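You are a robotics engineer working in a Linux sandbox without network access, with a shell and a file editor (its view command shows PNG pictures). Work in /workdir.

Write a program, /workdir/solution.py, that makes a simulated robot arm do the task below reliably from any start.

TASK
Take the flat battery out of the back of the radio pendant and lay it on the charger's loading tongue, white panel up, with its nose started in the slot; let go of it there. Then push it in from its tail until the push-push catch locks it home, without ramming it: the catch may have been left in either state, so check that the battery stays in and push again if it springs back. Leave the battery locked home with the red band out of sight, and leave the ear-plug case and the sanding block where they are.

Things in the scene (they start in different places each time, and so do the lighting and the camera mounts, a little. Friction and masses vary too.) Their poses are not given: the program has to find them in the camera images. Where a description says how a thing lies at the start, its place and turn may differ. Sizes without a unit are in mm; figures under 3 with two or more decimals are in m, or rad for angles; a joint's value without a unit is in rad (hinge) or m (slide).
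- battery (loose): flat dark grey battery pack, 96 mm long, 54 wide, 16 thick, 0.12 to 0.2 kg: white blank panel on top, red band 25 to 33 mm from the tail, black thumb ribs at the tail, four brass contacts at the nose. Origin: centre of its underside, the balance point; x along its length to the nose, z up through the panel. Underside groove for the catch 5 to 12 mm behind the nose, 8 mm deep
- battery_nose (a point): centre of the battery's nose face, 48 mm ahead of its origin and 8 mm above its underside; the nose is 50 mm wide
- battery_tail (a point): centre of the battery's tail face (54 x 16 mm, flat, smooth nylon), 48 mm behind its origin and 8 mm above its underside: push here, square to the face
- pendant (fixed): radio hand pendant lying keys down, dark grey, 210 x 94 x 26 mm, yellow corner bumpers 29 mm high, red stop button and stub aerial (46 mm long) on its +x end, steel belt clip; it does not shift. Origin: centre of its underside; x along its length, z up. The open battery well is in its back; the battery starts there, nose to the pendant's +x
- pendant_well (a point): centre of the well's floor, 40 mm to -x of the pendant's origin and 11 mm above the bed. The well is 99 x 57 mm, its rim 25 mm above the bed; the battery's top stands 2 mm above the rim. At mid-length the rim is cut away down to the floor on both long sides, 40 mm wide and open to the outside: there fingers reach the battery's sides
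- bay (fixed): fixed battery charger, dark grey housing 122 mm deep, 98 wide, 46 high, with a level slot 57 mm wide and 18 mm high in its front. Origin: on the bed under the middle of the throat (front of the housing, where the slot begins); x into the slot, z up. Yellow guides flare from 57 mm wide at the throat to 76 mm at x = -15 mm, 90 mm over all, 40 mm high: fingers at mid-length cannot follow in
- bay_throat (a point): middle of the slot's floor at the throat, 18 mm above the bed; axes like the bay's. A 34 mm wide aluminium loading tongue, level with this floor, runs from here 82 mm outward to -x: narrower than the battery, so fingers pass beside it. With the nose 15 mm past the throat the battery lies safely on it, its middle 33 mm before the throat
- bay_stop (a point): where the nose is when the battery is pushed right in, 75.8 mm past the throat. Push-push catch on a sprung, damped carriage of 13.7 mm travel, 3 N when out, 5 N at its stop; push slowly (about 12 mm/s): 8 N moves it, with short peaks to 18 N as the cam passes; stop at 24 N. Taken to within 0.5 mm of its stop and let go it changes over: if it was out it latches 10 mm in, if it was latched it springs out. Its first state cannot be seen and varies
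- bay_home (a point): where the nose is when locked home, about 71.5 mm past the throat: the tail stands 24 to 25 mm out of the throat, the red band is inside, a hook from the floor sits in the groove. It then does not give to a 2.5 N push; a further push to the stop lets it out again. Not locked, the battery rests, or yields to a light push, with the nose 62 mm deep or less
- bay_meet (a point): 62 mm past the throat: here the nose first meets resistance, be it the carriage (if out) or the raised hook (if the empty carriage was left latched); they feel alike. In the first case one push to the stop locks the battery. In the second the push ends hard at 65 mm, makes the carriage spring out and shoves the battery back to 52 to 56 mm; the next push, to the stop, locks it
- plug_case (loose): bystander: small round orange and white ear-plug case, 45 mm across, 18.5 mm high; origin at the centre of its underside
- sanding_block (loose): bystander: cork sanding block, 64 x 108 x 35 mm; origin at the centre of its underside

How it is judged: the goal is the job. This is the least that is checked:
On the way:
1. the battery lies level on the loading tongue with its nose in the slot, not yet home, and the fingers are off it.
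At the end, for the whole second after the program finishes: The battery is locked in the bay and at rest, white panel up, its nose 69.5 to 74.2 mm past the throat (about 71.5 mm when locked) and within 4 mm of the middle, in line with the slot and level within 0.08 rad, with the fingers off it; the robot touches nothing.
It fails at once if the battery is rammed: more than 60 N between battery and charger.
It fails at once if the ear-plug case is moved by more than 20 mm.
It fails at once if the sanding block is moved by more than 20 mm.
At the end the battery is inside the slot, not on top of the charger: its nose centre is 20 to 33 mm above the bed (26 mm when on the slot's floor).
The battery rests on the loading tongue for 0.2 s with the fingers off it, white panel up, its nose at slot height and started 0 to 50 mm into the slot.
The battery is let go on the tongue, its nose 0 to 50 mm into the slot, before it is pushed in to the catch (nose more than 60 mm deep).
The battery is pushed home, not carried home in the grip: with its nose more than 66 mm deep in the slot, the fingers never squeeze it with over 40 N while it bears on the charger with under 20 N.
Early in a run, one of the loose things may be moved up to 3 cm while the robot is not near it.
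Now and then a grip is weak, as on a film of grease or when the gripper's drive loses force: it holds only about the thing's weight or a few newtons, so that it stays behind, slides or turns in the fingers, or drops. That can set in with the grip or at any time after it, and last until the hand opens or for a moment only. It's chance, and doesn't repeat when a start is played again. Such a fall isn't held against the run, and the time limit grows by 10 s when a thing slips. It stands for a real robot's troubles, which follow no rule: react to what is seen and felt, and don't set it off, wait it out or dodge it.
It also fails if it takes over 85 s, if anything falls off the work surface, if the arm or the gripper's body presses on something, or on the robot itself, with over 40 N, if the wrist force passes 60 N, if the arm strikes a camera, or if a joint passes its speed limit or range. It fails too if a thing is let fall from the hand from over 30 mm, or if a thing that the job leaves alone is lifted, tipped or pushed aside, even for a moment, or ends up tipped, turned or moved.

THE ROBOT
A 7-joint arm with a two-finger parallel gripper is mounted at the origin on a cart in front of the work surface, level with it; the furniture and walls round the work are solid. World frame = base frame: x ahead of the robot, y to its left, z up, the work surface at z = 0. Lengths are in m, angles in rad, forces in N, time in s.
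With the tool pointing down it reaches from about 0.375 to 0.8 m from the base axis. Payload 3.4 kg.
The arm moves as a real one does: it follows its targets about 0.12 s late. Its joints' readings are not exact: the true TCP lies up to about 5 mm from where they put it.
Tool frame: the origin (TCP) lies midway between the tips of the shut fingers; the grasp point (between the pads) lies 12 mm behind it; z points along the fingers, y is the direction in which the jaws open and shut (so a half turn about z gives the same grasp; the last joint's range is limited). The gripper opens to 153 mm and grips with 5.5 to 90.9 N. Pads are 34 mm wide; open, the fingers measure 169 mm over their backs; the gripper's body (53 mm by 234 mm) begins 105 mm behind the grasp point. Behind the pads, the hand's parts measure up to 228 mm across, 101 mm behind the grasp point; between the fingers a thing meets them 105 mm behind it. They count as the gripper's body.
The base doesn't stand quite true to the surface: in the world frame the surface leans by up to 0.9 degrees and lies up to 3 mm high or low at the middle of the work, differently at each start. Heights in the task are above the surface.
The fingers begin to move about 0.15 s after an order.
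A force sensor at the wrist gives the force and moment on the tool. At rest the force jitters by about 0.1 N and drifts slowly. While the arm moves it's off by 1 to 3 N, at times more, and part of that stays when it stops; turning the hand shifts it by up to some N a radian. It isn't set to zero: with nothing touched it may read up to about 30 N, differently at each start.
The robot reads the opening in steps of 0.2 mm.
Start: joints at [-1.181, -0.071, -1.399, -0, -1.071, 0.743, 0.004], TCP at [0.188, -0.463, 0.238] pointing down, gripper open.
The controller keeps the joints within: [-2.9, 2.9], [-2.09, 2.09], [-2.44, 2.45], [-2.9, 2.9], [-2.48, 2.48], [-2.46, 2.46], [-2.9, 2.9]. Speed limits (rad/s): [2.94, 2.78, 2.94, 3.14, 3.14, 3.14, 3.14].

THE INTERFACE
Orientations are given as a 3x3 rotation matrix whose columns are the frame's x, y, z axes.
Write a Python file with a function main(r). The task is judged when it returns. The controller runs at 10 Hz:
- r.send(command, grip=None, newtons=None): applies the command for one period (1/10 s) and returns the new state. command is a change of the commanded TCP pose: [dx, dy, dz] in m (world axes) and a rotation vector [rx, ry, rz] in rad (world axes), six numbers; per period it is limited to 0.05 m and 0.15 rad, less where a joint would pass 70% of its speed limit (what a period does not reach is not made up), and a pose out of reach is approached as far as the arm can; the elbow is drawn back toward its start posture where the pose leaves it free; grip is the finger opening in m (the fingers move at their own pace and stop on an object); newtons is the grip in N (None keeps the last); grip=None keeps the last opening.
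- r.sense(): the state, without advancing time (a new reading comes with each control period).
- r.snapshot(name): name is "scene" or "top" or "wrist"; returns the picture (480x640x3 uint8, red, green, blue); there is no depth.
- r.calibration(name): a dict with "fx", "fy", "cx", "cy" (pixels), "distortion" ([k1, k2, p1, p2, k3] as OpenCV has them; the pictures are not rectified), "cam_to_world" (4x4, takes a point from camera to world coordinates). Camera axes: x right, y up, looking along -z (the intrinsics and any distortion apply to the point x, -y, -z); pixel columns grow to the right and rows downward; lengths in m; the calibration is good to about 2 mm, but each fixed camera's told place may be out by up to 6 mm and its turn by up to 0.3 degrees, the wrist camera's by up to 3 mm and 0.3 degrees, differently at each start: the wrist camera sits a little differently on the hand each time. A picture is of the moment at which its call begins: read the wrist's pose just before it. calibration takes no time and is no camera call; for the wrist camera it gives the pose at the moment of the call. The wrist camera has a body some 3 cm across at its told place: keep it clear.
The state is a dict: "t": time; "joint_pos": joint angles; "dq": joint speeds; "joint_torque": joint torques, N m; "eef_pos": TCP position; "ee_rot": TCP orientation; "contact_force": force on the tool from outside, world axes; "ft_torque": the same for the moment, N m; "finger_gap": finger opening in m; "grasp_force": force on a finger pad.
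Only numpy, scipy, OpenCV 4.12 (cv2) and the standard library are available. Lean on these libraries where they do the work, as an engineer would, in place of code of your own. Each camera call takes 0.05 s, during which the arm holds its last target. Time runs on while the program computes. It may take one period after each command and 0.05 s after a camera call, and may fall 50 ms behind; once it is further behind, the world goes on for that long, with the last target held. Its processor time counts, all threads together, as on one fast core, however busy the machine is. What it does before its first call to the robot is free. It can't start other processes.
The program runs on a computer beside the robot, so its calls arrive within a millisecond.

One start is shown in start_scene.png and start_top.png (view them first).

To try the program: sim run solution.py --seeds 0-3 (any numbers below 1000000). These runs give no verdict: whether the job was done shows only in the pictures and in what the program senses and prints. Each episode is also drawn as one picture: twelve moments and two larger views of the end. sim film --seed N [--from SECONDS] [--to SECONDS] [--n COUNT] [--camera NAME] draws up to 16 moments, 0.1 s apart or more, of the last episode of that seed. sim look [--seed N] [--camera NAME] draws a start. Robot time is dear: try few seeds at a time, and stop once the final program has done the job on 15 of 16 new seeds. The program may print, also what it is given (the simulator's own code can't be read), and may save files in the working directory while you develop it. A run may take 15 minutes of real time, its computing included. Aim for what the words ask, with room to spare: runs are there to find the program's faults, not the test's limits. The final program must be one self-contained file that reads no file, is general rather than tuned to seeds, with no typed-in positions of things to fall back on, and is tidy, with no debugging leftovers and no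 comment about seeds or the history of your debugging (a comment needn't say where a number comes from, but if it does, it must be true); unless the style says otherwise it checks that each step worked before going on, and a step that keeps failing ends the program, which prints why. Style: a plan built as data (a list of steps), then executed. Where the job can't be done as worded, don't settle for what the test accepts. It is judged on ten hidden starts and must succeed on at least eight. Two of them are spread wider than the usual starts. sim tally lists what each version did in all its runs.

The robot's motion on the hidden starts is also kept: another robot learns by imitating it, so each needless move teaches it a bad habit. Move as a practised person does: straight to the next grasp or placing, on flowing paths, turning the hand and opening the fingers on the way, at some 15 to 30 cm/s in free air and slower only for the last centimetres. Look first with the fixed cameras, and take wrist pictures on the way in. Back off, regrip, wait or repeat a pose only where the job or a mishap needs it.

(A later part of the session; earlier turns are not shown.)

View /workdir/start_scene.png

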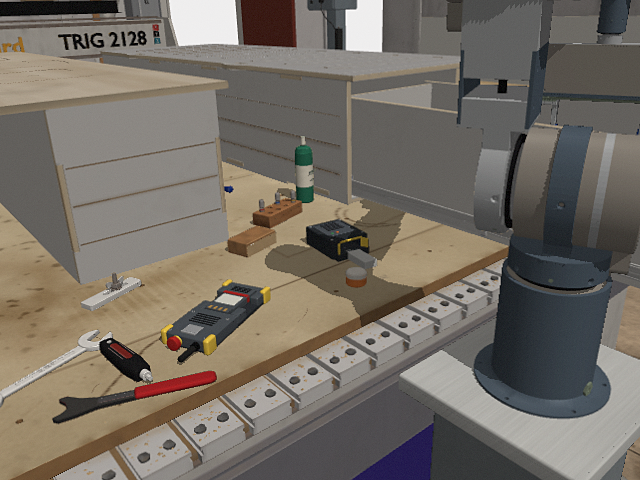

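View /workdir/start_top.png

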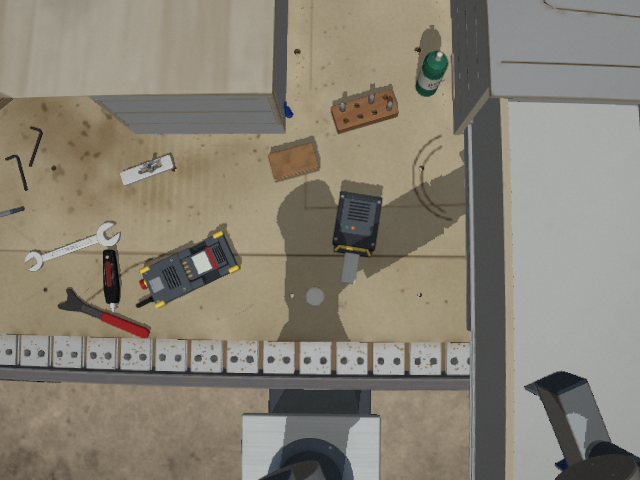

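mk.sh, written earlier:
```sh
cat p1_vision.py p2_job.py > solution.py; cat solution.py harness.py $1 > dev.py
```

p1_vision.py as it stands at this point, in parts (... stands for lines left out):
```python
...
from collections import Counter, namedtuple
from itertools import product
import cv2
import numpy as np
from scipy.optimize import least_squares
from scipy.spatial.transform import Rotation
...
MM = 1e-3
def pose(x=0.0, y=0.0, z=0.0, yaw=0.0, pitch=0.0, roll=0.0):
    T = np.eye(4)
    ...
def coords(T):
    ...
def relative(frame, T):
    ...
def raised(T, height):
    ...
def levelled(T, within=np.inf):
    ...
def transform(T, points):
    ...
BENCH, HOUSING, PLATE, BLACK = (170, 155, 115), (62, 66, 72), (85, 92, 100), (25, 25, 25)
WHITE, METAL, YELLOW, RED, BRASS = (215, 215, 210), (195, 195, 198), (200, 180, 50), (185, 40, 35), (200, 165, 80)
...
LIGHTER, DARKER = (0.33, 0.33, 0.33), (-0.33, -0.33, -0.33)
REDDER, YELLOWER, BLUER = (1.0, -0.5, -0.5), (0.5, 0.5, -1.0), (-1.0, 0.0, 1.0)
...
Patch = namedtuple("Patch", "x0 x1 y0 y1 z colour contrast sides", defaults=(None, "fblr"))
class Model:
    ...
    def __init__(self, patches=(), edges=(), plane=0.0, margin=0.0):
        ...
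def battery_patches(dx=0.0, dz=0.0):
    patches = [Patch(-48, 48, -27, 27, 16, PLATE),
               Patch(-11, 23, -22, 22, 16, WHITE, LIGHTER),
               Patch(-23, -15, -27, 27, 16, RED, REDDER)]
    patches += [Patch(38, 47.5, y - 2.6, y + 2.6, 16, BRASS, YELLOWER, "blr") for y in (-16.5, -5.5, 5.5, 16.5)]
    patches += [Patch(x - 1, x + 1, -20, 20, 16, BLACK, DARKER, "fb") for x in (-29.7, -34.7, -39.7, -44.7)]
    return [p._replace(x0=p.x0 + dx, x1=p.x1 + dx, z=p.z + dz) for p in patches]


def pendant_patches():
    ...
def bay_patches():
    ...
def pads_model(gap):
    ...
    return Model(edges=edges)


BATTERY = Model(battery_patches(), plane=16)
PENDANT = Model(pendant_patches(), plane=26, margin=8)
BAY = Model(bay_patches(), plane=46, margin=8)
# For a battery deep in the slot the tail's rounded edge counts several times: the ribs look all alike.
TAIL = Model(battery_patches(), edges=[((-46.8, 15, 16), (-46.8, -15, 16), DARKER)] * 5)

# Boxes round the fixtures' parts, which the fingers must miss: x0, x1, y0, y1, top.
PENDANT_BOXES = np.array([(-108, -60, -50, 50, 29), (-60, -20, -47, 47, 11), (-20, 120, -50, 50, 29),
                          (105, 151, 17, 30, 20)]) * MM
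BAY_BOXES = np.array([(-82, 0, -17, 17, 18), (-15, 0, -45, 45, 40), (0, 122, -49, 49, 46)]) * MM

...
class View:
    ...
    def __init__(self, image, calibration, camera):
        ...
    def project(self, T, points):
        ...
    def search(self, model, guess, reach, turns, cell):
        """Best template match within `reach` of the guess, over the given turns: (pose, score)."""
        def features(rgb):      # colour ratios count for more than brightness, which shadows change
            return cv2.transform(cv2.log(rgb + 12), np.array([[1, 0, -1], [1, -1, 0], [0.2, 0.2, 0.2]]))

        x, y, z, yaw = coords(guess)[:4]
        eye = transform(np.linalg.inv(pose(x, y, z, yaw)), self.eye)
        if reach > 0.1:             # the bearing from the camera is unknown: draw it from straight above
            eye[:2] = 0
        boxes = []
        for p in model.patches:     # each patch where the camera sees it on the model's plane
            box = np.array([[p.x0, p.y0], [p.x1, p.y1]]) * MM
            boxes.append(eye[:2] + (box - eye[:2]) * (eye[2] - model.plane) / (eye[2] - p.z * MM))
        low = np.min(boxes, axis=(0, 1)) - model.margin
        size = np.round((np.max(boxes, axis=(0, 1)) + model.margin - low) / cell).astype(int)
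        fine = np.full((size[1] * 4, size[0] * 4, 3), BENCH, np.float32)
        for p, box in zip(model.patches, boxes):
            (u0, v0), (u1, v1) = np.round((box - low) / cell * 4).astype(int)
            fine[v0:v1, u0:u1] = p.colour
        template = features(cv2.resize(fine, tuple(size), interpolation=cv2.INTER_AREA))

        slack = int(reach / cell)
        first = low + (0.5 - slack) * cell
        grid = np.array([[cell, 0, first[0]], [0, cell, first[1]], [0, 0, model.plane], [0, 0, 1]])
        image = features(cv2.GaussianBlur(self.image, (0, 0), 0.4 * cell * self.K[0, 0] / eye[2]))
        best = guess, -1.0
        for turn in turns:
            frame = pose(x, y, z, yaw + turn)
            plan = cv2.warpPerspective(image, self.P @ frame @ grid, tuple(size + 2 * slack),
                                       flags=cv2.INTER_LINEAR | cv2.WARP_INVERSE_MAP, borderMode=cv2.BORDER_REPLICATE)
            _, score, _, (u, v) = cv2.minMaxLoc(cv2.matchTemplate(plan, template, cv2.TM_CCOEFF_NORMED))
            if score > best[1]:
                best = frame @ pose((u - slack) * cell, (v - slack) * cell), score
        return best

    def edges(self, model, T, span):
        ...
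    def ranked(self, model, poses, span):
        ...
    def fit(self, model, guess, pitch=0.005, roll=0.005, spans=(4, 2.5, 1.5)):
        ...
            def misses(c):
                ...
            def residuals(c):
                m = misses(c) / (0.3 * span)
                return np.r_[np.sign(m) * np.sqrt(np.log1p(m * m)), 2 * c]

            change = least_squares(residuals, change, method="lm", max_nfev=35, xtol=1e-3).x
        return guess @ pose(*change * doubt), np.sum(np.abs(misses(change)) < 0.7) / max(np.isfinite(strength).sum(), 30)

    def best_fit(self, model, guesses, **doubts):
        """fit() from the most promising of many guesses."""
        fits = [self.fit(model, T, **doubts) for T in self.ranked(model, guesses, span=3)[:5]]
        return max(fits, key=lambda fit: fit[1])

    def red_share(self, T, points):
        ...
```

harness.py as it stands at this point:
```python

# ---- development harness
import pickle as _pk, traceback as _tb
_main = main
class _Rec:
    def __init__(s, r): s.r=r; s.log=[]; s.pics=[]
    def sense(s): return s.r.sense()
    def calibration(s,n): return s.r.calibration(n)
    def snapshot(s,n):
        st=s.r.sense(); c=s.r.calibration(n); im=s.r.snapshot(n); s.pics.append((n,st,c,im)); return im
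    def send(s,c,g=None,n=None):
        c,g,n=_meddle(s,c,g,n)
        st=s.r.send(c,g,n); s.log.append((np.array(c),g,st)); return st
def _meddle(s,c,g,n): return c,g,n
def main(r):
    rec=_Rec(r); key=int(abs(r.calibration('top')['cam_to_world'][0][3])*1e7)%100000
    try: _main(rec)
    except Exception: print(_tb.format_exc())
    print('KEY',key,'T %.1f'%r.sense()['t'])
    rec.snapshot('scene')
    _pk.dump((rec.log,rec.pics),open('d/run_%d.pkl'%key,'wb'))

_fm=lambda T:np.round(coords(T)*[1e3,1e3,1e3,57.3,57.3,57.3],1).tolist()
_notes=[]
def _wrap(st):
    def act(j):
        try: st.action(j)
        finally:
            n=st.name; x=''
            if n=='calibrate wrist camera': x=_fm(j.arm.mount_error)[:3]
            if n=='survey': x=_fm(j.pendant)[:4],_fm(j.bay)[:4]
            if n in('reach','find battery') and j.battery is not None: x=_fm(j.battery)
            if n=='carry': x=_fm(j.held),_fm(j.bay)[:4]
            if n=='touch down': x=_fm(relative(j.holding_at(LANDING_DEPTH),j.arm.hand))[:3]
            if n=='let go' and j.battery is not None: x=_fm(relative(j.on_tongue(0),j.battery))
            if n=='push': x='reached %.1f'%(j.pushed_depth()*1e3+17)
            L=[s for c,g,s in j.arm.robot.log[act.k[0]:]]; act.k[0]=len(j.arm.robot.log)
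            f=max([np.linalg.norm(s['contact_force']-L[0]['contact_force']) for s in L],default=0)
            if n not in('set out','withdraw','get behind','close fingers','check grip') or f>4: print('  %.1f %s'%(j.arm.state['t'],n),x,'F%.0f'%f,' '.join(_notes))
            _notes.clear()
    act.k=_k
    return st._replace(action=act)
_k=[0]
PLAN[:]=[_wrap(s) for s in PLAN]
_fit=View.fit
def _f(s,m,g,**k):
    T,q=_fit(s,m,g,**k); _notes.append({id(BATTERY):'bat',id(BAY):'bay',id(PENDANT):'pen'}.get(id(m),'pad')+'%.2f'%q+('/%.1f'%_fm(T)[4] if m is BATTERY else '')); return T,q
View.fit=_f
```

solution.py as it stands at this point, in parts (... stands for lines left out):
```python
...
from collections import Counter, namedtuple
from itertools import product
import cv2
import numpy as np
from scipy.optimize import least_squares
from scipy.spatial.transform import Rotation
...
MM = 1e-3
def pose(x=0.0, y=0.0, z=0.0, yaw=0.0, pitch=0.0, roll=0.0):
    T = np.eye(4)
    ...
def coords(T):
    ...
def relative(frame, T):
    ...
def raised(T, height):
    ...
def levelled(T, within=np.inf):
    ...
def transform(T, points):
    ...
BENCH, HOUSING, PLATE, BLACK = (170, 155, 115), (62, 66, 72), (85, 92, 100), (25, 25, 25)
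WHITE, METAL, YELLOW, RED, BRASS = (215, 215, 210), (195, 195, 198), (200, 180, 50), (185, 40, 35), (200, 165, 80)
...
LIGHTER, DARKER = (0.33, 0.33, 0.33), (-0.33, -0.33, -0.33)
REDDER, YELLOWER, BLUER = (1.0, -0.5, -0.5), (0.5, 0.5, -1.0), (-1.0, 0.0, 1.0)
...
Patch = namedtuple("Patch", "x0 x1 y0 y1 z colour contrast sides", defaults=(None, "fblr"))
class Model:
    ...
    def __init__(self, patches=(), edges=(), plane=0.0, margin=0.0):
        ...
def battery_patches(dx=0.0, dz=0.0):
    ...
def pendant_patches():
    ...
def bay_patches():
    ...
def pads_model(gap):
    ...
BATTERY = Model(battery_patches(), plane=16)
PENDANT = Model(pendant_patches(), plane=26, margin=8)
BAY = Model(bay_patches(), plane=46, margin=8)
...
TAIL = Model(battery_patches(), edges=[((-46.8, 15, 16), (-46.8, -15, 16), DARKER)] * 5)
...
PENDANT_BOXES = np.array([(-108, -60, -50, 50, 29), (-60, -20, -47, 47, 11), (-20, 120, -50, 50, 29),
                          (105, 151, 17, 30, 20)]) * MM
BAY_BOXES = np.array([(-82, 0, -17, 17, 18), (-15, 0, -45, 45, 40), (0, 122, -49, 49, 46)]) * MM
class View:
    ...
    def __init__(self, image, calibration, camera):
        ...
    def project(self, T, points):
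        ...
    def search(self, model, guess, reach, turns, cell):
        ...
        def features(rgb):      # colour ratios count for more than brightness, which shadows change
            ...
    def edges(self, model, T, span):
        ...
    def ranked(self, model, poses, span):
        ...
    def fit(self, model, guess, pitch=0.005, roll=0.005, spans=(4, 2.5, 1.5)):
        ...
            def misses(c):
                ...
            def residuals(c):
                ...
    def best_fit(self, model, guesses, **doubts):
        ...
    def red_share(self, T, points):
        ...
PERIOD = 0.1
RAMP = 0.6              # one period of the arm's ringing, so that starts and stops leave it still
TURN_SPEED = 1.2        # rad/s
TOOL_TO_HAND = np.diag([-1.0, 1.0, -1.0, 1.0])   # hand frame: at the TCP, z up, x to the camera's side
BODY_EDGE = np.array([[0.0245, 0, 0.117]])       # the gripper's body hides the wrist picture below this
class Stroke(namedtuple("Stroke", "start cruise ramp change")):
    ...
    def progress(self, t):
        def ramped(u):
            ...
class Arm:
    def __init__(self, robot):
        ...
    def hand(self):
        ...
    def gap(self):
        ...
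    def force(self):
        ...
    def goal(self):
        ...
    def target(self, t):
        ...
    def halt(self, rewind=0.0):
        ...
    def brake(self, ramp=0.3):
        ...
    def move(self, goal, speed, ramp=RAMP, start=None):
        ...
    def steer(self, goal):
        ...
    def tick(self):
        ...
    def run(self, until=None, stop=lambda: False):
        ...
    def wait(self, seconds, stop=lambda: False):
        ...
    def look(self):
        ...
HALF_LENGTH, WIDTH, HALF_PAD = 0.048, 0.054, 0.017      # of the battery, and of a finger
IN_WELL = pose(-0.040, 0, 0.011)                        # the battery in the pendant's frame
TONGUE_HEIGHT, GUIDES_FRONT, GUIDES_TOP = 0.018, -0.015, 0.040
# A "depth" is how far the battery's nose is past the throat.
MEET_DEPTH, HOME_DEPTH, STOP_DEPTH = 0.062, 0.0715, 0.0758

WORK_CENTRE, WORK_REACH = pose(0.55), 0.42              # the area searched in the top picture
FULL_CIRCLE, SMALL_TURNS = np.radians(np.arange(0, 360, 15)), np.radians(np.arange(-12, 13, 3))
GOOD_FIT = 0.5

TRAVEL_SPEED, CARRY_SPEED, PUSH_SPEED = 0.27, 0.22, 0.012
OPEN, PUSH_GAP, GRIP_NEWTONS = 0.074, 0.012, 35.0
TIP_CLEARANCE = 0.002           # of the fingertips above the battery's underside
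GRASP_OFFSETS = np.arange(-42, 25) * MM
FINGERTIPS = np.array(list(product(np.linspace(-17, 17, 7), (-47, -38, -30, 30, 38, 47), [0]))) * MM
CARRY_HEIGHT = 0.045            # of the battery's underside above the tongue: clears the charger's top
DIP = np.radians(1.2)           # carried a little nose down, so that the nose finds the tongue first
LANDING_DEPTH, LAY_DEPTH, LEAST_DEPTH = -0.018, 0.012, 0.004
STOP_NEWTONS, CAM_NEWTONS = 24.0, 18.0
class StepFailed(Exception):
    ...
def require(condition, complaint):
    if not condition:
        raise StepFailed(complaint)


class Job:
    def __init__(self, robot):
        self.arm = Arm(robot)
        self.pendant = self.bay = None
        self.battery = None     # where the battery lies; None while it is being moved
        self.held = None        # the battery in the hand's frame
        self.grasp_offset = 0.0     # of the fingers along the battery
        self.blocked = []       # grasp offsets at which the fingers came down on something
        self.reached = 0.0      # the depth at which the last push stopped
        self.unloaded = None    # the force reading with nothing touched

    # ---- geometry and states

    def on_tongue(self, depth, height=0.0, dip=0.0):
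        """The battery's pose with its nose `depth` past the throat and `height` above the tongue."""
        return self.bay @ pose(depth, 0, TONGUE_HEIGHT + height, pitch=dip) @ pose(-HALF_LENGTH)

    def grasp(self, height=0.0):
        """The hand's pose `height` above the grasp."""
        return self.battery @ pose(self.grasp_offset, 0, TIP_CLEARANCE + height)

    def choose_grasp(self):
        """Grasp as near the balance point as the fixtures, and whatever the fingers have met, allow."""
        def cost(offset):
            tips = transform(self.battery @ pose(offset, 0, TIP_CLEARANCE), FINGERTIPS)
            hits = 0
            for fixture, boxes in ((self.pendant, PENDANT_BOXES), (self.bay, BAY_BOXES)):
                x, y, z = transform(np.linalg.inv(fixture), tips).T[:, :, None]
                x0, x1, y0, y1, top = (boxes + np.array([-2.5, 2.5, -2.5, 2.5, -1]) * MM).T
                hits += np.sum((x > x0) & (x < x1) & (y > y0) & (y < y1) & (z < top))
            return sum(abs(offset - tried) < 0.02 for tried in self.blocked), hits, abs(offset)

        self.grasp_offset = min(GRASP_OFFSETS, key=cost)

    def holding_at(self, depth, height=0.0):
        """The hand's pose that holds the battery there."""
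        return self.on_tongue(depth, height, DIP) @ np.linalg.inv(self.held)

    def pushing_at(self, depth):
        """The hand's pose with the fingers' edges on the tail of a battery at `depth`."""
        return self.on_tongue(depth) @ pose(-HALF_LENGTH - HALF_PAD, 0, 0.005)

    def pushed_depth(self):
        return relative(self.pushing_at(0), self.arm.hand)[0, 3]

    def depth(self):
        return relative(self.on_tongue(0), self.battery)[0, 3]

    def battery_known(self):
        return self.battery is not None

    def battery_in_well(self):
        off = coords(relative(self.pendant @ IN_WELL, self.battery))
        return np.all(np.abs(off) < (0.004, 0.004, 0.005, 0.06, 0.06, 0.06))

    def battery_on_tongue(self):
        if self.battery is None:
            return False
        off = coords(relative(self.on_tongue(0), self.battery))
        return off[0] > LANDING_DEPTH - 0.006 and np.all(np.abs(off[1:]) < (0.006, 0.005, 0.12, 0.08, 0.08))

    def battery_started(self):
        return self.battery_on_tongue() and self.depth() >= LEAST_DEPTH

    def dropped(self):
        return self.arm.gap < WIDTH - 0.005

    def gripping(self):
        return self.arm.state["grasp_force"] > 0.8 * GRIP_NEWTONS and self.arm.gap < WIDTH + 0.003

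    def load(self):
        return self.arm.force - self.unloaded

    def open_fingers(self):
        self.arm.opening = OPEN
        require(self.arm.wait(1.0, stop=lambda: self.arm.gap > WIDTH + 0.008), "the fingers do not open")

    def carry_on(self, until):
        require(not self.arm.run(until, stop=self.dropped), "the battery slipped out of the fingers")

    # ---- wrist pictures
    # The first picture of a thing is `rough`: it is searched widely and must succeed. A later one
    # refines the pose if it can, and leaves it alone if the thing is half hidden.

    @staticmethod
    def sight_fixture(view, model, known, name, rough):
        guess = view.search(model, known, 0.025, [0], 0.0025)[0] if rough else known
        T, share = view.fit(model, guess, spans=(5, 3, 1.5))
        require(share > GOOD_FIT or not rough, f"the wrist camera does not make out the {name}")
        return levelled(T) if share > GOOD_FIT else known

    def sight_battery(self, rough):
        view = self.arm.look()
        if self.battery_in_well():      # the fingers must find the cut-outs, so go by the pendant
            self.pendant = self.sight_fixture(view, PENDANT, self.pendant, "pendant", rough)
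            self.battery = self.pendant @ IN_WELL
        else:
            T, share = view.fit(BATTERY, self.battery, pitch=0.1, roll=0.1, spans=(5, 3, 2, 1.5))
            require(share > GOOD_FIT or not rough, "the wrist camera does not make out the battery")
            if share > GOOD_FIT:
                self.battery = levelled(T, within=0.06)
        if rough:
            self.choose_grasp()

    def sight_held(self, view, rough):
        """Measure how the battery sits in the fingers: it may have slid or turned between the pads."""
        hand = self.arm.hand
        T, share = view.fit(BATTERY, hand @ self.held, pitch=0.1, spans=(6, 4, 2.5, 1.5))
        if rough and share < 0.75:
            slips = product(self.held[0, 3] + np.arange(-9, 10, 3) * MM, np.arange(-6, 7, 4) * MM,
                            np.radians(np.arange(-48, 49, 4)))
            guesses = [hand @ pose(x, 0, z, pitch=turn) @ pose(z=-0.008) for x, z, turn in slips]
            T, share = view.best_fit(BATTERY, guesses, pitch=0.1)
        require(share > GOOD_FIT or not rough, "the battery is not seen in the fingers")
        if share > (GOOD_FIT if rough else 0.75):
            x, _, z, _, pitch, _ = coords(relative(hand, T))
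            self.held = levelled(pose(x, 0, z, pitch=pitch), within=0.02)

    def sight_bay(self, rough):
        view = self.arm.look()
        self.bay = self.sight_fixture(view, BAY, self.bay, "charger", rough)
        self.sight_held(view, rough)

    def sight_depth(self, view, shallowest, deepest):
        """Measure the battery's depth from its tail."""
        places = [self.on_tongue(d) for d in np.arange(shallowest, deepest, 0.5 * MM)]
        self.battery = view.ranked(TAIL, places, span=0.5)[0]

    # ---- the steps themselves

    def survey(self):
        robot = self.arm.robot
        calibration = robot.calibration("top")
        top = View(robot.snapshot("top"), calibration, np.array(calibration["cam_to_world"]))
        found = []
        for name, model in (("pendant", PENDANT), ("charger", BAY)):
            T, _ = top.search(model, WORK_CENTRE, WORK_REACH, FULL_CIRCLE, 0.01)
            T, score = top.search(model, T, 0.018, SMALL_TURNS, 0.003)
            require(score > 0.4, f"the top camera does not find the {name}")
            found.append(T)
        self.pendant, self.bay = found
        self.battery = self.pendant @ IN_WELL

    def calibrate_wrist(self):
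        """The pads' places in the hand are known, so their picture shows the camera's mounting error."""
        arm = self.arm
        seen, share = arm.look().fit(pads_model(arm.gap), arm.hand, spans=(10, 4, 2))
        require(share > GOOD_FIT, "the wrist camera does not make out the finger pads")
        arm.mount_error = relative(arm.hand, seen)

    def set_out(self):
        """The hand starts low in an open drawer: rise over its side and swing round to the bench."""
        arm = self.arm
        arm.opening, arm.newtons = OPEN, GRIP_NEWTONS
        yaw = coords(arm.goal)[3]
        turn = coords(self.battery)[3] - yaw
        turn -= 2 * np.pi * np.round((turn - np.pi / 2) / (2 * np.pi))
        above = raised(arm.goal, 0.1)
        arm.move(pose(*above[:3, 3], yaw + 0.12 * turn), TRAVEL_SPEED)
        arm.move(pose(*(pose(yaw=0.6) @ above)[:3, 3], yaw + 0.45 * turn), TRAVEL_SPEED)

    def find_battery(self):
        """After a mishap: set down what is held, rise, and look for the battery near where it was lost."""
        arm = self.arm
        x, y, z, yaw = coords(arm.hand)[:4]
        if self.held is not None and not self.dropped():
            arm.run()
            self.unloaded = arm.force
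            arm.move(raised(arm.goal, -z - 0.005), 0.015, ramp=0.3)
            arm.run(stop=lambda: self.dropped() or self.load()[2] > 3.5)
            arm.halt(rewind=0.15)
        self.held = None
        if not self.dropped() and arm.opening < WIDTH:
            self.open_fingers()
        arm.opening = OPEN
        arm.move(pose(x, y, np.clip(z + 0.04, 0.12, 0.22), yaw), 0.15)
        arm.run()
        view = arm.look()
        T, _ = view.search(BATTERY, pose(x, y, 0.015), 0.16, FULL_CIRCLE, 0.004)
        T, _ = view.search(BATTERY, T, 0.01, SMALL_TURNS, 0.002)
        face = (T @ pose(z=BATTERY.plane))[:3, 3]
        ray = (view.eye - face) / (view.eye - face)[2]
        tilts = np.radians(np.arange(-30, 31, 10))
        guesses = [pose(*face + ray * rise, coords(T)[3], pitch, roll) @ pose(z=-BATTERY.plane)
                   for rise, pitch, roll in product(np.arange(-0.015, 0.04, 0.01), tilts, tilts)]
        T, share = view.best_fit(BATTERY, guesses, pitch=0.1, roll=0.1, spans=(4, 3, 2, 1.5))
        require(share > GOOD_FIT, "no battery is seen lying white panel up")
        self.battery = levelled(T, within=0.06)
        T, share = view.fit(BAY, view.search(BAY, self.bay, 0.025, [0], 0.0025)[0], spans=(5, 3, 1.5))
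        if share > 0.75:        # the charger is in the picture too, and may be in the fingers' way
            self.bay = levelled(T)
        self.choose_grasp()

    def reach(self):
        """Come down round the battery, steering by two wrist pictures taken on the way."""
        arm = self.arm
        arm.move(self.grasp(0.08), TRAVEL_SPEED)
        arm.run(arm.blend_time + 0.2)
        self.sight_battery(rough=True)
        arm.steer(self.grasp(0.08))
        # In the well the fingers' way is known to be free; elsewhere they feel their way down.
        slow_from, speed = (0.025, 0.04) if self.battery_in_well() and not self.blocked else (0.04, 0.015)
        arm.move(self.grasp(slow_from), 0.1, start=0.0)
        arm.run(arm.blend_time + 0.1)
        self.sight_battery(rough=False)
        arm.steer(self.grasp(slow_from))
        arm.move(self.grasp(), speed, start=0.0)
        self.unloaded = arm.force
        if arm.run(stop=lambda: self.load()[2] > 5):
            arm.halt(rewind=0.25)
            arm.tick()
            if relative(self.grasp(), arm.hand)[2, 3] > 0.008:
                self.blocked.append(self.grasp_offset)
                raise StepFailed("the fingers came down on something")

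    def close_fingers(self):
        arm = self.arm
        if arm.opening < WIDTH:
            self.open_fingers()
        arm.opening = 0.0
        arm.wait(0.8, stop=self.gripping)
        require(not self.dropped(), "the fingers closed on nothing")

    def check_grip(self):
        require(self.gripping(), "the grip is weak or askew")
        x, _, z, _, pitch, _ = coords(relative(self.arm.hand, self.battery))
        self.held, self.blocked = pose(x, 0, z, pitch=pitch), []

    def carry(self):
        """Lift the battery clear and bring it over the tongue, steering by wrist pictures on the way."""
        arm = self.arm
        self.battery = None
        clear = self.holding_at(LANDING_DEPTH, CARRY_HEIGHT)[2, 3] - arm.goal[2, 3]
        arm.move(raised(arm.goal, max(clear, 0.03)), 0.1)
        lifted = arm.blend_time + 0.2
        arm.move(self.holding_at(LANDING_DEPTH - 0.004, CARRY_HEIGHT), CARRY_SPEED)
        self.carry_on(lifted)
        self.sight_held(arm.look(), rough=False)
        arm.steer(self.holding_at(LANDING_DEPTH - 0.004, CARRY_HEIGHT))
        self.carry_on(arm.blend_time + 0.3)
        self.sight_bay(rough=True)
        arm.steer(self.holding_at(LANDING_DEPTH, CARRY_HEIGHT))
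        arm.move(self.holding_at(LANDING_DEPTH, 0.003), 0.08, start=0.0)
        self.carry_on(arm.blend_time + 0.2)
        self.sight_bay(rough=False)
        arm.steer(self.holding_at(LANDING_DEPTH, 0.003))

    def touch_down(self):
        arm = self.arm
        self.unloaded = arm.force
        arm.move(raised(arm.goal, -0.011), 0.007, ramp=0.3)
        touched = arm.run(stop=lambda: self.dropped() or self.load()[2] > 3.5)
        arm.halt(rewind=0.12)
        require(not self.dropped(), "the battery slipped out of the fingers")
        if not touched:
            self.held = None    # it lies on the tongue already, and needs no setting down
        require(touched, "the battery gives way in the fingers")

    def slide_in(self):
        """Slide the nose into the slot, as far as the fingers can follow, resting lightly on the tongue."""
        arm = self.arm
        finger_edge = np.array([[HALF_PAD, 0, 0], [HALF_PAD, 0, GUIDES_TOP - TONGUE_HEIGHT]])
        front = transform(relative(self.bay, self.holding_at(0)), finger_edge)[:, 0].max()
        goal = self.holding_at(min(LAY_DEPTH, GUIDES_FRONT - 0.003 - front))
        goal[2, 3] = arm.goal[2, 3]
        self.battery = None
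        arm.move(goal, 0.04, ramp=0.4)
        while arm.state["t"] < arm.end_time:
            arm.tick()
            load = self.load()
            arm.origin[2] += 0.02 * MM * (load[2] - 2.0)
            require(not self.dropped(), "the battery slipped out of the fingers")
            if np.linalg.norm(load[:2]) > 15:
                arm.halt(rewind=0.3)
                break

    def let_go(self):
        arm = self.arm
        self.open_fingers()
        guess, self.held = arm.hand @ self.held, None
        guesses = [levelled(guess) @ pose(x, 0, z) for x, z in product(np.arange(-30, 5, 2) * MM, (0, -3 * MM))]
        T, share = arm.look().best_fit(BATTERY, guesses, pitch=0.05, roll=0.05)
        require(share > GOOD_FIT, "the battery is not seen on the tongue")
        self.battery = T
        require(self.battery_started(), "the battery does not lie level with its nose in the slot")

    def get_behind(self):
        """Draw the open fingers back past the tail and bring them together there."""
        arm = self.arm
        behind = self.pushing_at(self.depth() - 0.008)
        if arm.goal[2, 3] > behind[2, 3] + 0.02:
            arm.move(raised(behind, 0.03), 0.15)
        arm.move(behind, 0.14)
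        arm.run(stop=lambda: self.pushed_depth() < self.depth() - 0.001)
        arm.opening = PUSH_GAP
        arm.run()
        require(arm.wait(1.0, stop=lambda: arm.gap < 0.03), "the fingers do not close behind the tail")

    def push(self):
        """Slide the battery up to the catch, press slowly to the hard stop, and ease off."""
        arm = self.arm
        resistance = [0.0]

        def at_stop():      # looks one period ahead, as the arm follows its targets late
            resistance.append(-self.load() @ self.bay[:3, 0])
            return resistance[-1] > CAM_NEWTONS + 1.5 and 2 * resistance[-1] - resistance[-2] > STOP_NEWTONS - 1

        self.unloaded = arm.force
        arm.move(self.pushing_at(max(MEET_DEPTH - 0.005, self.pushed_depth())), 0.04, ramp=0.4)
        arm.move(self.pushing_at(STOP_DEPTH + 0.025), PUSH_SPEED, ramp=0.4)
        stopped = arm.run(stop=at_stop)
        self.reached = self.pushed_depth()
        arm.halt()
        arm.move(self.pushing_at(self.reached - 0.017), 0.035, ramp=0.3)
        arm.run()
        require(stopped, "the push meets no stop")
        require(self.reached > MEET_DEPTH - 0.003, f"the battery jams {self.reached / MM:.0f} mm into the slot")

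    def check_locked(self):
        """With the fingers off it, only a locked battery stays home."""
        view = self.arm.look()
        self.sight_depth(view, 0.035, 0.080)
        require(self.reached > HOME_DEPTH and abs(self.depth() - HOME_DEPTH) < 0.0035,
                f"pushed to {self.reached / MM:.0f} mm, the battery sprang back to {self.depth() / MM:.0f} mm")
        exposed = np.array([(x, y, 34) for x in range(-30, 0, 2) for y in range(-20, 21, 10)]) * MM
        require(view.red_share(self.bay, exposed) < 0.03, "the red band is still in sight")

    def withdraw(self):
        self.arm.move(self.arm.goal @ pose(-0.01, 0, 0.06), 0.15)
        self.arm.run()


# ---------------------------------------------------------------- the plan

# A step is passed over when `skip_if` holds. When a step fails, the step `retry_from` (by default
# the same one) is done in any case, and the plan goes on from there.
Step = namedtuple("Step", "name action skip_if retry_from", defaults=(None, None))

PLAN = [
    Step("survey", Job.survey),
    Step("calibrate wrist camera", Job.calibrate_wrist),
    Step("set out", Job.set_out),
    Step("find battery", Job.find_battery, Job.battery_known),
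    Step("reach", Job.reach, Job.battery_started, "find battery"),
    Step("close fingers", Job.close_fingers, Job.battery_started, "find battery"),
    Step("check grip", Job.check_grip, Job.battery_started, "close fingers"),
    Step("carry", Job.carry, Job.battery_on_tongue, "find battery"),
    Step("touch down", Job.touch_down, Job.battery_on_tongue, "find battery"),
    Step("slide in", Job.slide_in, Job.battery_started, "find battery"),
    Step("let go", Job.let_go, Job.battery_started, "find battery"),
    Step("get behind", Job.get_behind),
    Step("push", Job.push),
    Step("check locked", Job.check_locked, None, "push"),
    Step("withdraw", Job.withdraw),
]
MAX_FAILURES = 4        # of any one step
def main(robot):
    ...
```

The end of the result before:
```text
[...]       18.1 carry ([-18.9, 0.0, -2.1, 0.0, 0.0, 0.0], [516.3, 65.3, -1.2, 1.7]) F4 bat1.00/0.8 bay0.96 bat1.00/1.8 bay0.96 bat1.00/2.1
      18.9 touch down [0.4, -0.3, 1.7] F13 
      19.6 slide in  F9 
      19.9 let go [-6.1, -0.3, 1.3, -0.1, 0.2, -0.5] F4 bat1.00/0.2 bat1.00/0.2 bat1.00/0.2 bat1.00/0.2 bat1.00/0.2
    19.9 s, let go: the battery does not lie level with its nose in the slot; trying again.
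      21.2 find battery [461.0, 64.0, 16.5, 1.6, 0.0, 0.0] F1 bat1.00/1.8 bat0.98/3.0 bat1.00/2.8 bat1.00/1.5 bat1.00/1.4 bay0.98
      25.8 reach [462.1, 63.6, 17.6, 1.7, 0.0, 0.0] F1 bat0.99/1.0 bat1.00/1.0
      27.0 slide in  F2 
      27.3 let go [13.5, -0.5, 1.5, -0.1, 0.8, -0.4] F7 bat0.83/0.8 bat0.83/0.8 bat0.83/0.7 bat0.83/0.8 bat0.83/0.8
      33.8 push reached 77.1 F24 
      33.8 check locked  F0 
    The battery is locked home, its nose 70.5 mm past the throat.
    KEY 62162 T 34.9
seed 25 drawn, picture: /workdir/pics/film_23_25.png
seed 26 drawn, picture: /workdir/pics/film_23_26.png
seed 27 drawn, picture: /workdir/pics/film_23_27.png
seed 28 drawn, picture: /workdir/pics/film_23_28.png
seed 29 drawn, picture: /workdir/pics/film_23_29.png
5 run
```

```bash
cd /workdir; python3 - <<'E'
import pickle,cv2,numpy as np
def g(k,i):
    log,p=pickle.load(open('d/run_%s.pkl'%k,'rb'));return p[i][3][:380,:,::-1]
cv2.imwrite('m.png',np.vstack([np.hstack([g(24311,4),g(24311,5),g(24311,6)]),np.hstack([g(96763,2),g(62162,2),g(62162,5)])]))
E
sim film --seed 27 --from 6.8 --to 7.9 --n 12 --camera wrist
```

View /workdir/m.png

```text
picture: /workdir/pics/part_1_27.png
```

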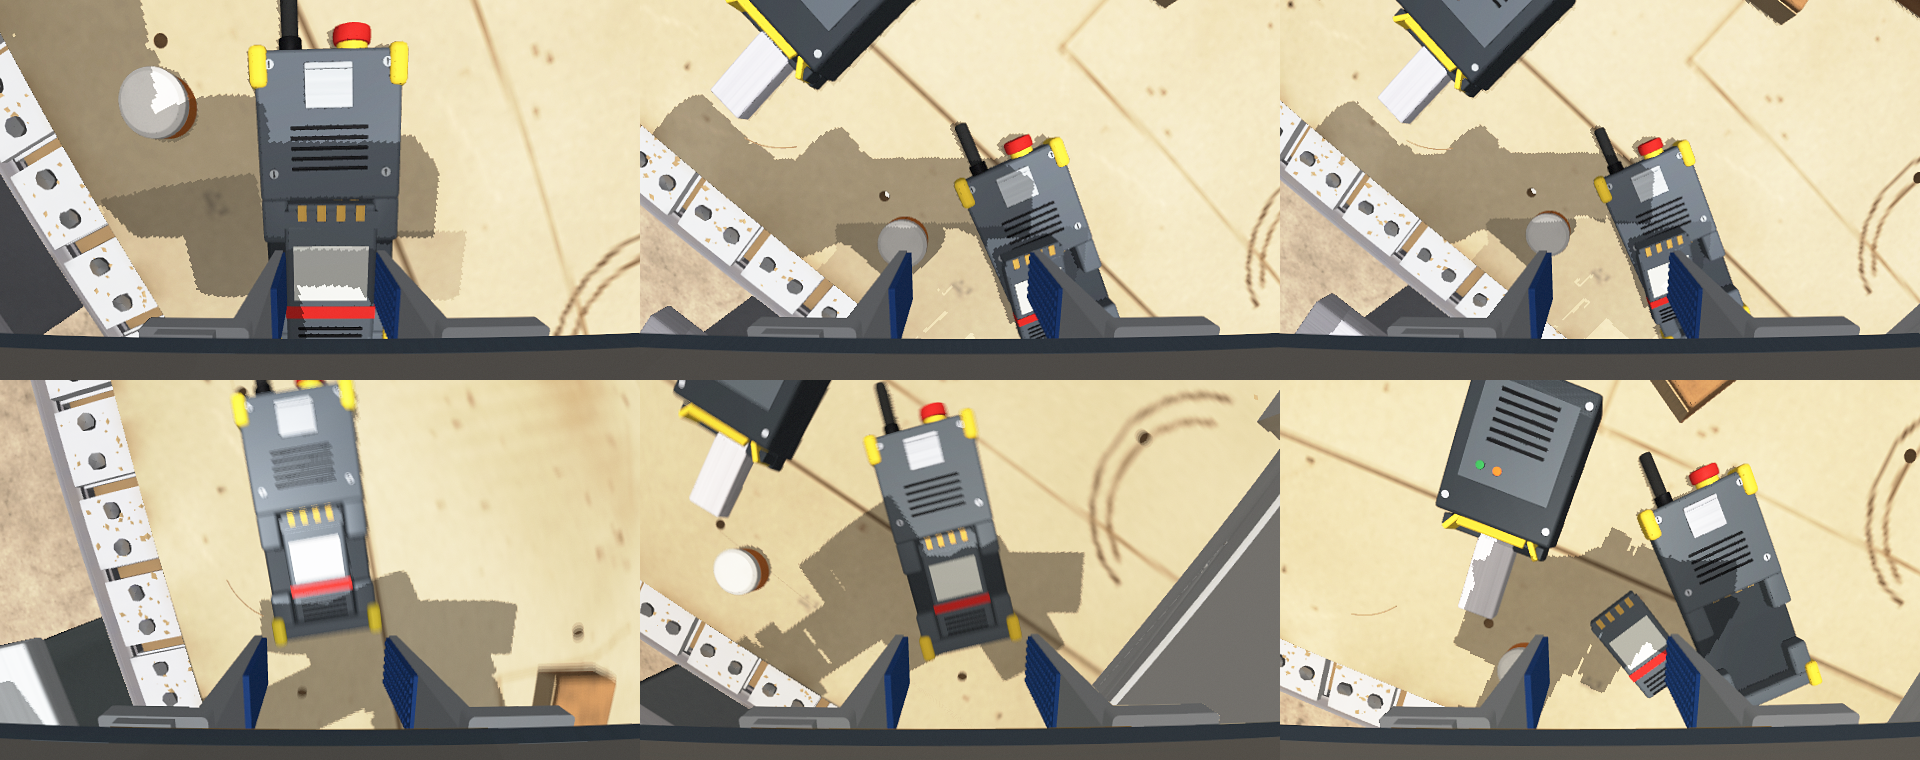

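```bash
cd /workdir; python3 - <<'E'
def rep(s,a,b):
    assert s.count(a)==1,a
    return s.replace(a,b)
s=open('p1_vision.py').read()
s=rep(s,"Patch(-23, -15, -27, 27,","Patch(-23, -15, -27.2, 27.2,")
s=rep(s,"Model(battery_patches(), edges=[((-46.8, 15, 16), (-46.8, -15, 16), DARKER)] * 5)","Model(battery_patches(dx=-1), edges=[((-47.8, 15, 16), (-47.8, -15, 16), DARKER)] * 5)")
s=rep(s,"        best = guess, -1.0\n","""        # A faint ripple keeps blank areas from scoring as perfect matches.
        ripple = np.random.default_rng(0).normal(0, 0.01, (*(size + 2 * slack)[::-1], 3)).astype(np.float32)
        best = guess, -1.0
""")
s=rep(s,"cv2.matchTemplate(plan, template","cv2.matchTemplate(plan + ripple, template")
s=rep(s,"guesses, **doubts):","guesses, count=5, **doubts):");s=rep(s,"span=3)[:5]]","span=3)[:count]]")
open('p1_vision.py','w').write(s)

s=open('p2_job.py').read()
a=s.index("    # ---- wrist pictures");b=s.index("    def sight_depth")
s=s[:a]+'''    # ---- wrist pictures
    # The first picture of a thing is `rough`: the thing is searched for widely. These methods
    # return whether they made it out, and leave its pose alone if not.

    @staticmethod
    def locate_fixture(view, model, guess, rough):
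        if rough:
            guess, _ = view.search(model, guess, 0.025, [0], 0.0025)
        T, share = view.fit(model, guess, spans=(5, 3, 1.5))
        if share < SURE_FIT:    # it may have caught on the wrong one of the vents
            T, share = view.best_fit(model, [T @ pose(x) for x in np.arange(-12, 13, 3) * MM], count=2)
        return levelled(T), share

    def sight_battery(self, rough):
        view = self.arm.look()
        if self.battery_in_well():      # the fingers must find the cut-outs, so go by the pendant
            T, share = self.locate_fixture(view, PENDANT, self.pendant, rough)
            if share > FAIR_FIT:
                self.pendant, self.battery = T, T @ IN_WELL
        else:
            T, share = view.fit(BATTERY, self.battery, pitch=0.1, roll=0.1, spans=(5, 3, 2, 1.5))
            if share > FAIR_FIT:
                self.battery = levelled(T, within=0.06)
        return share > FAIR_FIT

    def sight_bay(self, view, rough, least=FAIR_FIT):
        T, share = self.locate_fixture(view, BAY, self.bay, rough)
        if share > least:
            self.bay = T
        return share > least

    def sight_held(self, view, rough):
        """Measure how the battery sits in the fingers: it may have slid or turned between the pads."""
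        hand = self.arm.hand
        T, share = view.fit(BATTERY, hand @ self.held, pitch=0.1, spans=(6, 4, 2.5, 1.5))
        if rough and share < SURE_FIT:
            slips = product(self.held[0, 3] + np.arange(-9, 10, 3) * MM, np.arange(-6, 7, 4) * MM,
                            np.radians(np.arange(-48, 49, 4)))
            guesses = [hand @ pose(x, 0, z, pitch=turn) @ pose(z=-0.008) for x, z, turn in slips]
            T, share = view.best_fit(BATTERY, guesses, pitch=0.1)
        seen = share > (FAIR_FIT if rough else SURE_FIT)
        if seen:
            x, _, z, _, pitch, _ = coords(relative(hand, T))
            self.held = levelled(pose(x, 0, z, pitch=pitch), within=0.03)
        return seen

'''+s[b:]
s=rep(s,"GOOD_FIT = 0.5\n","FAIR_FIT, SURE_FIT = 0.45, 0.75                         # shares of a model's edge points found\n")
s=s.replace("GOOD_FIT","FAIR_FIT")
a=s.index("    def find_battery");b=s.index("    def close_fingers")
s=s[:a]+'''    def find_battery(self):
        """After a mishap: set down what is held, draw back and up, and look for the battery."""
        arm = self.arm
        x, y, z, yaw = coords(arm.hand)[:4]
        if self.held is not None and not self.dropped():
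            arm.run()
            self.unloaded = arm.force
            arm.move(raised(arm.goal, -z - 0.005), 0.015, ramp=0.3)
            arm.run(stop=lambda: self.dropped() or self.load()[2] > 3.5)
            arm.halt(rewind=0.15)
        self.held = None
        if not self.dropped() and arm.opening < WIDTH:
            self.open_fingers()
        arm.opening = OPEN
        if arm.hand[2, 3] < 0.06:
            arm.move(raised(arm.goal, 0.075 - arm.goal[2, 3]), 0.12)
        lookout = pose(x, y, np.clip(z + 0.03, 0.14, 0.23), yaw) @ pose(-0.07)
        lookout[:2, 3] *= max(1.0, NEAREST_REACH / np.linalg.norm(lookout[:2, 3]))
        arm.move(lookout, 0.2)
        arm.run()

        view = arm.look()
        T, _ = view.search(BATTERY, pose(x, y, 0.015), 0.18, FULL_CIRCLE, 0.005)
        T, _ = view.search(BATTERY, T, 0.01, SMALL_TURNS, 0.002)
        face = (T @ pose(z=BATTERY.plane))[:3, 3]
        ray = (view.eye - face) / (view.eye - face)[2]
        tilts = np.radians(np.arange(-30, 31, 10))
        guesses = [pose(*face + ray * rise, coords(T)[3], pitch, roll) @ pose(z=-BATTERY.plane)
                   for rise, pitch, roll in product(np.arange(-0.015, 0.04, 0.01), tilts, tilts)]
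        T, share = view.best_fit(BATTERY, guesses, pitch=0.1, roll=0.1, spans=(4, 3, 2, 1.5))
        require(share > FAIR_FIT, "no battery is seen lying white panel up")
        self.battery = levelled(T, within=0.06)
        self.sight_bay(view, rough=True, least=SURE_FIT)    # it may be in the fingers' way
        self.choose_grasp()

    def reach(self):
        """Come down round the battery, steering by two wrist pictures taken on the way."""
        arm = self.arm
        # In the well and on the tongue the fingers' way is known to be free; elsewhere they feel their way.
        free = (self.battery_in_well() or self.battery_on_tongue()) and not self.blocked
        slow_from, speed = (0.025, 0.04) if free else (0.04, 0.015)
        arm.move(self.grasp(slow_from + 0.065), TRAVEL_SPEED)
        slowed = arm.blend_time + 0.45
        arm.move(self.grasp(slow_from), 0.08)
        arm.run(slowed)
        seen = self.sight_battery(rough=True)
        self.choose_grasp()
        arm.steer(self.grasp(slow_from))
        arm.run(arm.blend_time + 0.1)
        require(self.sight_battery(rough=not seen) or seen, "the wrist camera does not make out the battery")
        arm.steer(self.grasp(slow_from))
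        arm.move(self.grasp(), speed, start=0.0)
        self.unloaded = arm.force
        if arm.run(stop=lambda: self.load()[2] > 5):
            arm.halt(rewind=0.25)
            arm.tick()
            if relative(self.grasp(), arm.hand)[2, 3] > 0.008:
                self.blocked.append(self.grasp_offset)
                raise StepFailed("the fingers came down on something")

    def shift_grasp(self):
        """Run the open fingers along the battery to where they can take it further in."""
        self.choose_grasp()
        self.unloaded = self.arm.force
        self.arm.move(self.grasp(), 0.06, ramp=0.4)
        self.arm.run()

    def at_grasp(self):
        return self.battery_started() or abs(relative(self.grasp(), self.arm.hand)[0, 3]) < 0.005

'''+s[b:]
# at_grasp belongs with the states
t=s[s.index("    def at_grasp"):s.index("    def close_fingers")];s=s.replace(t,"");s=rep(s,"    def dropped(",t+"    def dropped(")
a=s.index("        self.carry_on(arm.blend_time + 0.3)");b=s.index("    def touch_down")
s=s[:a]+'''        self.carry_on(arm.blend_time + 0.35)
        view = arm.look()
        if not self.sight_bay(view, rough=True):    # look again, from a standstill
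            self.carry_on(arm.end_time + 0.2)
            view = arm.look()
            require(self.sight_bay(view, rough=True), "the wrist camera does not make out the charger")
        require(self.sight_held(view, rough=True), "the battery is not seen in the fingers")
        arm.steer(self.holding_at(LANDING_DEPTH, CARRY_HEIGHT))
        arm.move(self.holding_at(LANDING_DEPTH, 0.005), 0.08, start=0.0)
        self.carry_on(arm.blend_time + 0.2)
        view = arm.look()
        self.sight_bay(view, rough=False)
        self.sight_held(view, rough=False)
        arm.steer(self.holding_at(LANDING_DEPTH, 0.005))

'''+s[b:]
s=rep(s,"raised(arm.goal, -0.011), 0.007","raised(arm.goal, -0.012), 0.007")
s=rep(s,'''        require(self.battery_started(), "the battery does not lie level with its nose in the slot")
''','''        require(self.battery_on_tongue(), "the battery does not lie level on the tongue")

    def check_started(self):
        require(self.battery_started(), "the nose is not in the slot yet")
''')
s=rep(s,'''    Step("close fingers",''','''    Step("shift grasp", Job.shift_grasp, Job.at_grasp),
    Step("close fingers",''')
s=rep(s,'''    Step("get behind",''','''    Step("check started", Job.check_started, None, "shift grasp"),
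    Step("get behind",''')
s=rep(s,"TRAVEL_SPEED, CARRY_SPEED, PUSH_SPEED =","NEAREST_REACH = 0.385\nTRAVEL_SPEED, CARRY_SPEED, PUSH_SPEED =")
s=rep(s,"        self.battery = T\n        require(self.battery_on","        self.battery = levelled(T, within=0.06)\n        require(self.battery_on")
open('p2_job.py','w').write(s)
E
sed -i "s/'close fingers','check grip')/'close fingers','check grip','check started','check locked')/" harness.py
sh mk.sh x_drop.py; sim run dev.py --seeds 27-29; sed -i 's/^DELAYS=.*/DELAYS=[2.8,3.0,3.2]/' x_drop.py;  sh mk.sh x_drop.py; sim run dev.py --seeds 30-31
```

```text
seed 27: ran (31.29 s, 0.64 s of it while the program computed)
  peaks (forces smoothed over 0.04 s; joint_speed as a share of its limit): {'wrist_N': 24.66, 'joint_speed': 0.49}
  printed:
      0.0 survey ([485.0, -112.6, 0.0, 66.0], [480.0, 190.0, 0.0, -6.0]) F0 
      0.2 calibrate wrist camera [0.2, -3.2, -0.7] F0 pad0.92
      5.1 reach [467.1, -143.4, 12.2, 66.2, 0.0, 0.0] F4 pen0.99 pen0.93
    DROP after 0.7
      6.8 carry ([0.1, 0.0, -1.9, 0.0, 0.0, 0.0], [480.0, 190.0, 0.0, -6.0]) F4 bat1.00/-0.3
    6.8 s, carry: the battery slipped out of the fingers; trying again.
      8.2 find battery [460.1, -111.4, 24.6, 58.1, -11.9, 9.0] F3 bat0.43/-20.6 bat0.56/-17.6 bat0.57/-17.8 bat0.39/-23.6 bat0.86/-11.9 bay0.00 bay0.00 bay0.00
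      13.3 reach [461.0, -110.5, 26.8, 58.2, -11.3, 9.6] F2 bat1.00/-10.8 bat1.00/-11.3
      16.7 carry ([22.4, 0.0, -3.9, 0.0, 0.0, 0.0], [476.1, 196.3, 3.9, -6.6]) F3 bat0.99/-11.2 bay1.00 bat1.00/0.8 bay1.00 bat1.00/1.4
      18.0 touch down [0.4, 0.1, -0.4] F6 
      19.2 slide in  F4 
      19.5 let go [12.2, 0.1, 1.0, -0.0, 0.0, 0.0] F4 bat0.88/0.6 bat0.88/0.6 bat0.88/0.6 bat0.88/0.6 bat0.88/0.6
      24.9 push reached 66.6 F24 
    24.9 s, check locked: pushed to 66 mm, the battery sprang back to 54 mm; trying again.
      28.8 push reached 76.5 F25 
    The battery is locked home, its nose 71.5 mm past the throat.
    KEY 24311 T 29.9
seed 28: ran (32.41 s, 0.86 s of it while the program computed)
  peaks (forces smoothed over 0.04 s; joint_speed as a share of its limit): {'wrist_N': 24.45, 'joint_speed': 0.27}
  printed:
      0.0 survey ([631.8, 271.3, 0.0, 132.0], [538.4, -286.5, 0.0, -9.0]) F0 
      0.4 calibrate wrist camera [1.5, -0.1, -0.8] F0 pad0.89
      6.6 reach [657.9, 237.2, 17.0, 131.0, 0.0, 0.0] F3 pen0.96 pen0.99
    DROP after 0.7
      8.2 carry ([0.1, 0.0, -2.9, 0.0, 0.0, 0.0], [538.4, -286.5, 0.0, -9.0]) F3 bat1.00/0.4
    8.2 s, carry: the battery slipped out of the fingers; trying again.
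      9.3 find battery [649.2, 214.1, 34.5, 122.4, 0.0, 4.5] F2 bat1.00/3.2 bat1.00/3.2 bat1.00/3.4 bat1.00/2.9 bat0.99/4.0 bay0.00 bay0.00 bay0.00
      14.8 reach [647.7, 213.3, 31.2, 122.5, 3.7, 6.0] F2 bat0.99/3.6 bat0.99/3.7
      19.0 carry ([-15.9, 0.0, -2.7, 0.0, 0.0, 0.0], [537.3, -293.6, 3.3, -12.7]) F3 bat1.00/3.0 bay0.96 bat1.00/0.5 bay0.99 bat1.00/0.3
      20.3 touch down [0.3, -0.5, -0.7] F8 
      21.1 slide in  F5 
      21.4 let go [-3.2, -0.3, -0.6, 0.0, 0.0, 0.0] F3 bat0.76/-0.7 bat0.76/-0.8 bat0.76/-0.7 bat0.76/-0.7 bat0.76/-0.7
    21.4 s, check started: the nose is not in the slot yet; trying again.
      22.2 shift grasp  F1 
      23.3 slide in  F5 
      23.6 let go [13.8, -0.3, -0.1, -0.0, 0.0, 0.0] F7 bat0.79/0.1 bat0.79/0.1 bat0.79/0.1 bat0.79/0.1 bat0.79/0.1
      29.9 push reached 76.6 F25 
    The battery is locked home, its nose 71.5 mm past the throat.
    KEY 76536 T 31.1
seed 29: ran (14.0 s, 1.4 s of it while the program computed)
  peaks (forces smoothed over 0.04 s; joint_speed as a share of its limit): {'wrist_N': 2.15, 'joint_speed': 0.35}
  printed:
      0.0 survey ([537.9, -153.3, 0.0, 48.0], [512.8, 63.2, 0.0, 3.0]) F0 
      0.5 calibrate wrist camera [-1.7, -1.4, 1.7] F0 pad0.95
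      5.3 reach [513.5, -182.9, 14.5, 47.9, 0.0, 0.0] F5 pen0.97 pen0.98
    DROP after 0.9
      7.2 carry ([-0.3, 0.0, -2.5, 0.0, 0.0, 0.0], [512.8, 63.2, 0.0, 3.0]) F3 bat1.00/1.4
    7.2 s, carry: the battery slipped out of the fingers; trying again.
      8.4 find battery  F3 bat0.00/-30.0 bat0.00/-30.0 bat0.00/-30.0 bat0.00/-30.0 bat0.00/-30.0
    8.4 s, find battery: no battery is seen lying white panel up; trying again.
      9.7 find battery  F1 bat0.17/-33.1 bat0.16/-31.2 bat0.15/-26.2 bat0.12/-19.3 bat0.15/-26.2
    9.7 s, find battery: no battery is seen lying white panel up; trying again.
      10.8 find battery  F1 bat0.22/14.8 bat0.17/-33.3 bat0.20/-29.4 bat0.18/-34.3 bat0.23/13.5
    10.8 s, find battery: no battery is seen lying white panel up; trying again.
      12.2 find battery  F1 bat0.21/11.9 bat0.17/6.9 bat0.22/9.4 bat0.17/10.4 bat0.27/10.9
    Giving up: 'find battery' failed 4 times: no battery is seen lying white panel up.
    KEY 62162 T 12.7
seed 27 drawn, picture: /workdir/pics/film_26_27.png
seed 28 drawn, picture: /workdir/pics/film_26_28.png
seed 29 drawn, picture: /workdir/pics/film_26_29.png
3 run
seed 30: ran (16.97 s, 1.32 s of it while the program computed)
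  peaks (forces smoothed over 0.04 s; joint_speed as a share of its limit): {'wrist_N': 2.08, 'joint_speed': 0.19}
  printed:
      0.0 survey ([510.2, 164.8, 0.0, 57.0], [473.0, -269.8, 0.0, 3.0]) F0 
      0.2 calibrate wrist camera [-1.5, -1.1, -1.0] F0 pad0.92
      5.8 reach [492.0, 138.7, 8.8, 55.3, 0.0, 0.0] F2 pen0.92 pen0.99
    DROP after 3.0
      9.7 carry ([-0.4, 0.0, -2.5, 0.0, 0.0, 0.0], [479.8, -267.2, 0.3, 2.6]) F4 bat1.00/-0.1 bay0.83 bat1.00/1.5
    9.7 s, carry: the battery slipped out of the fingers; trying again.
      11.2 find battery  F2 bat0.22/-5.6 bat0.17/-35.3 bat0.14/-29.9 bat0.24/-15.4 bat0.16/-34.7
    11.2 s, find battery: no battery is seen lying white panel up; trying again.
      12.6 find battery  F2 bat0.18/-10.0 bat0.18/-1.2 bat0.19/-0.0 bat0.19/-0.3 bat0.16/0.2
    12.6 s, find battery: no battery is seen lying white panel up; trying again.
      13.9 find battery  F2 bat0.23/-11.6 bat0.20/-10.1 bat0.21/-8.2 bat0.23/-10.3 bat0.23/-10.6
    13.9 s, find battery: no battery is seen lying white panel up; trying again.
      15.2 find battery  F1 bat0.16/-4.9 bat0.18/-8.3 bat0.17/2.1 bat0.15/9.3 bat0.15/-1.0
    Giving up: 'find battery' failed 4 times: no battery is seen lying white panel up.
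    KEY 88894 T 15.6
seed 31: ran (16.55 s, 1.2 s of it while the program computed)
  peaks (forces smoothed over 0.04 s; joint_speed as a share of its limit): {'wrist_N': 2.07, 'joint_speed': 0.42}
  printed:
      0.0 survey ([612.8, -107.1, 0.0, 111.0], [467.6, 296.3, 0.0, -6.0]) F0 
      0.2 calibrate wrist camera [1.4, -3.6, 0.8] F0 pad0.95
      5.5 reach [623.2, -142.3, 13.7, 111.4, 0.0, 0.0] F2 pen0.96 pen0.96
    DROP after 3.0
      9.5 carry ([0.4, 0.0, -2.5, 0.0, 0.0, 0.0], [457.6, 299.6, 1.8, -3.3]) F6 bat1.00/0.5 bay0.98 bat1.00/1.4
    9.5 s, carry: the battery slipped out of the fingers; trying again.
      10.9 find battery  F1 bat0.07/-30.5 bat0.04/-32.7 bat0.06/-30.3 bat0.07/-30.7 bat0.09/-33.2
    10.9 s, find battery: no battery is seen lying white panel up; trying again.
      12.2 find battery  F2 bat0.18/-14.5 bat0.20/-32.7 bat0.23/-6.0 bat0.21/10.3 bat0.23/29.0
    12.2 s, find battery: no battery is seen lying white panel up; trying again.
      13.6 find battery  F1 bat0.19/8.5 bat0.19/8.9 bat0.20/-0.3 bat0.21/0.3 bat0.16/19.1
    13.6 s, find battery: no battery is seen lying white panel up; trying again.
      14.8 find battery  F1 bat0.16/9.4 bat0.17/1.3 bat0.15/-4.3 bat0.13/-5.8 bat0.16/-1.0
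    Giving up: 'find battery' failed 4 times: no battery is seen lying white panel up.
    KEY 78130 T 15.2
seed 30 drawn, picture: /workdir/pics/film_28_30.png
seed 31 drawn, picture: /workdir/pics/film_28_31.png
2 run
```

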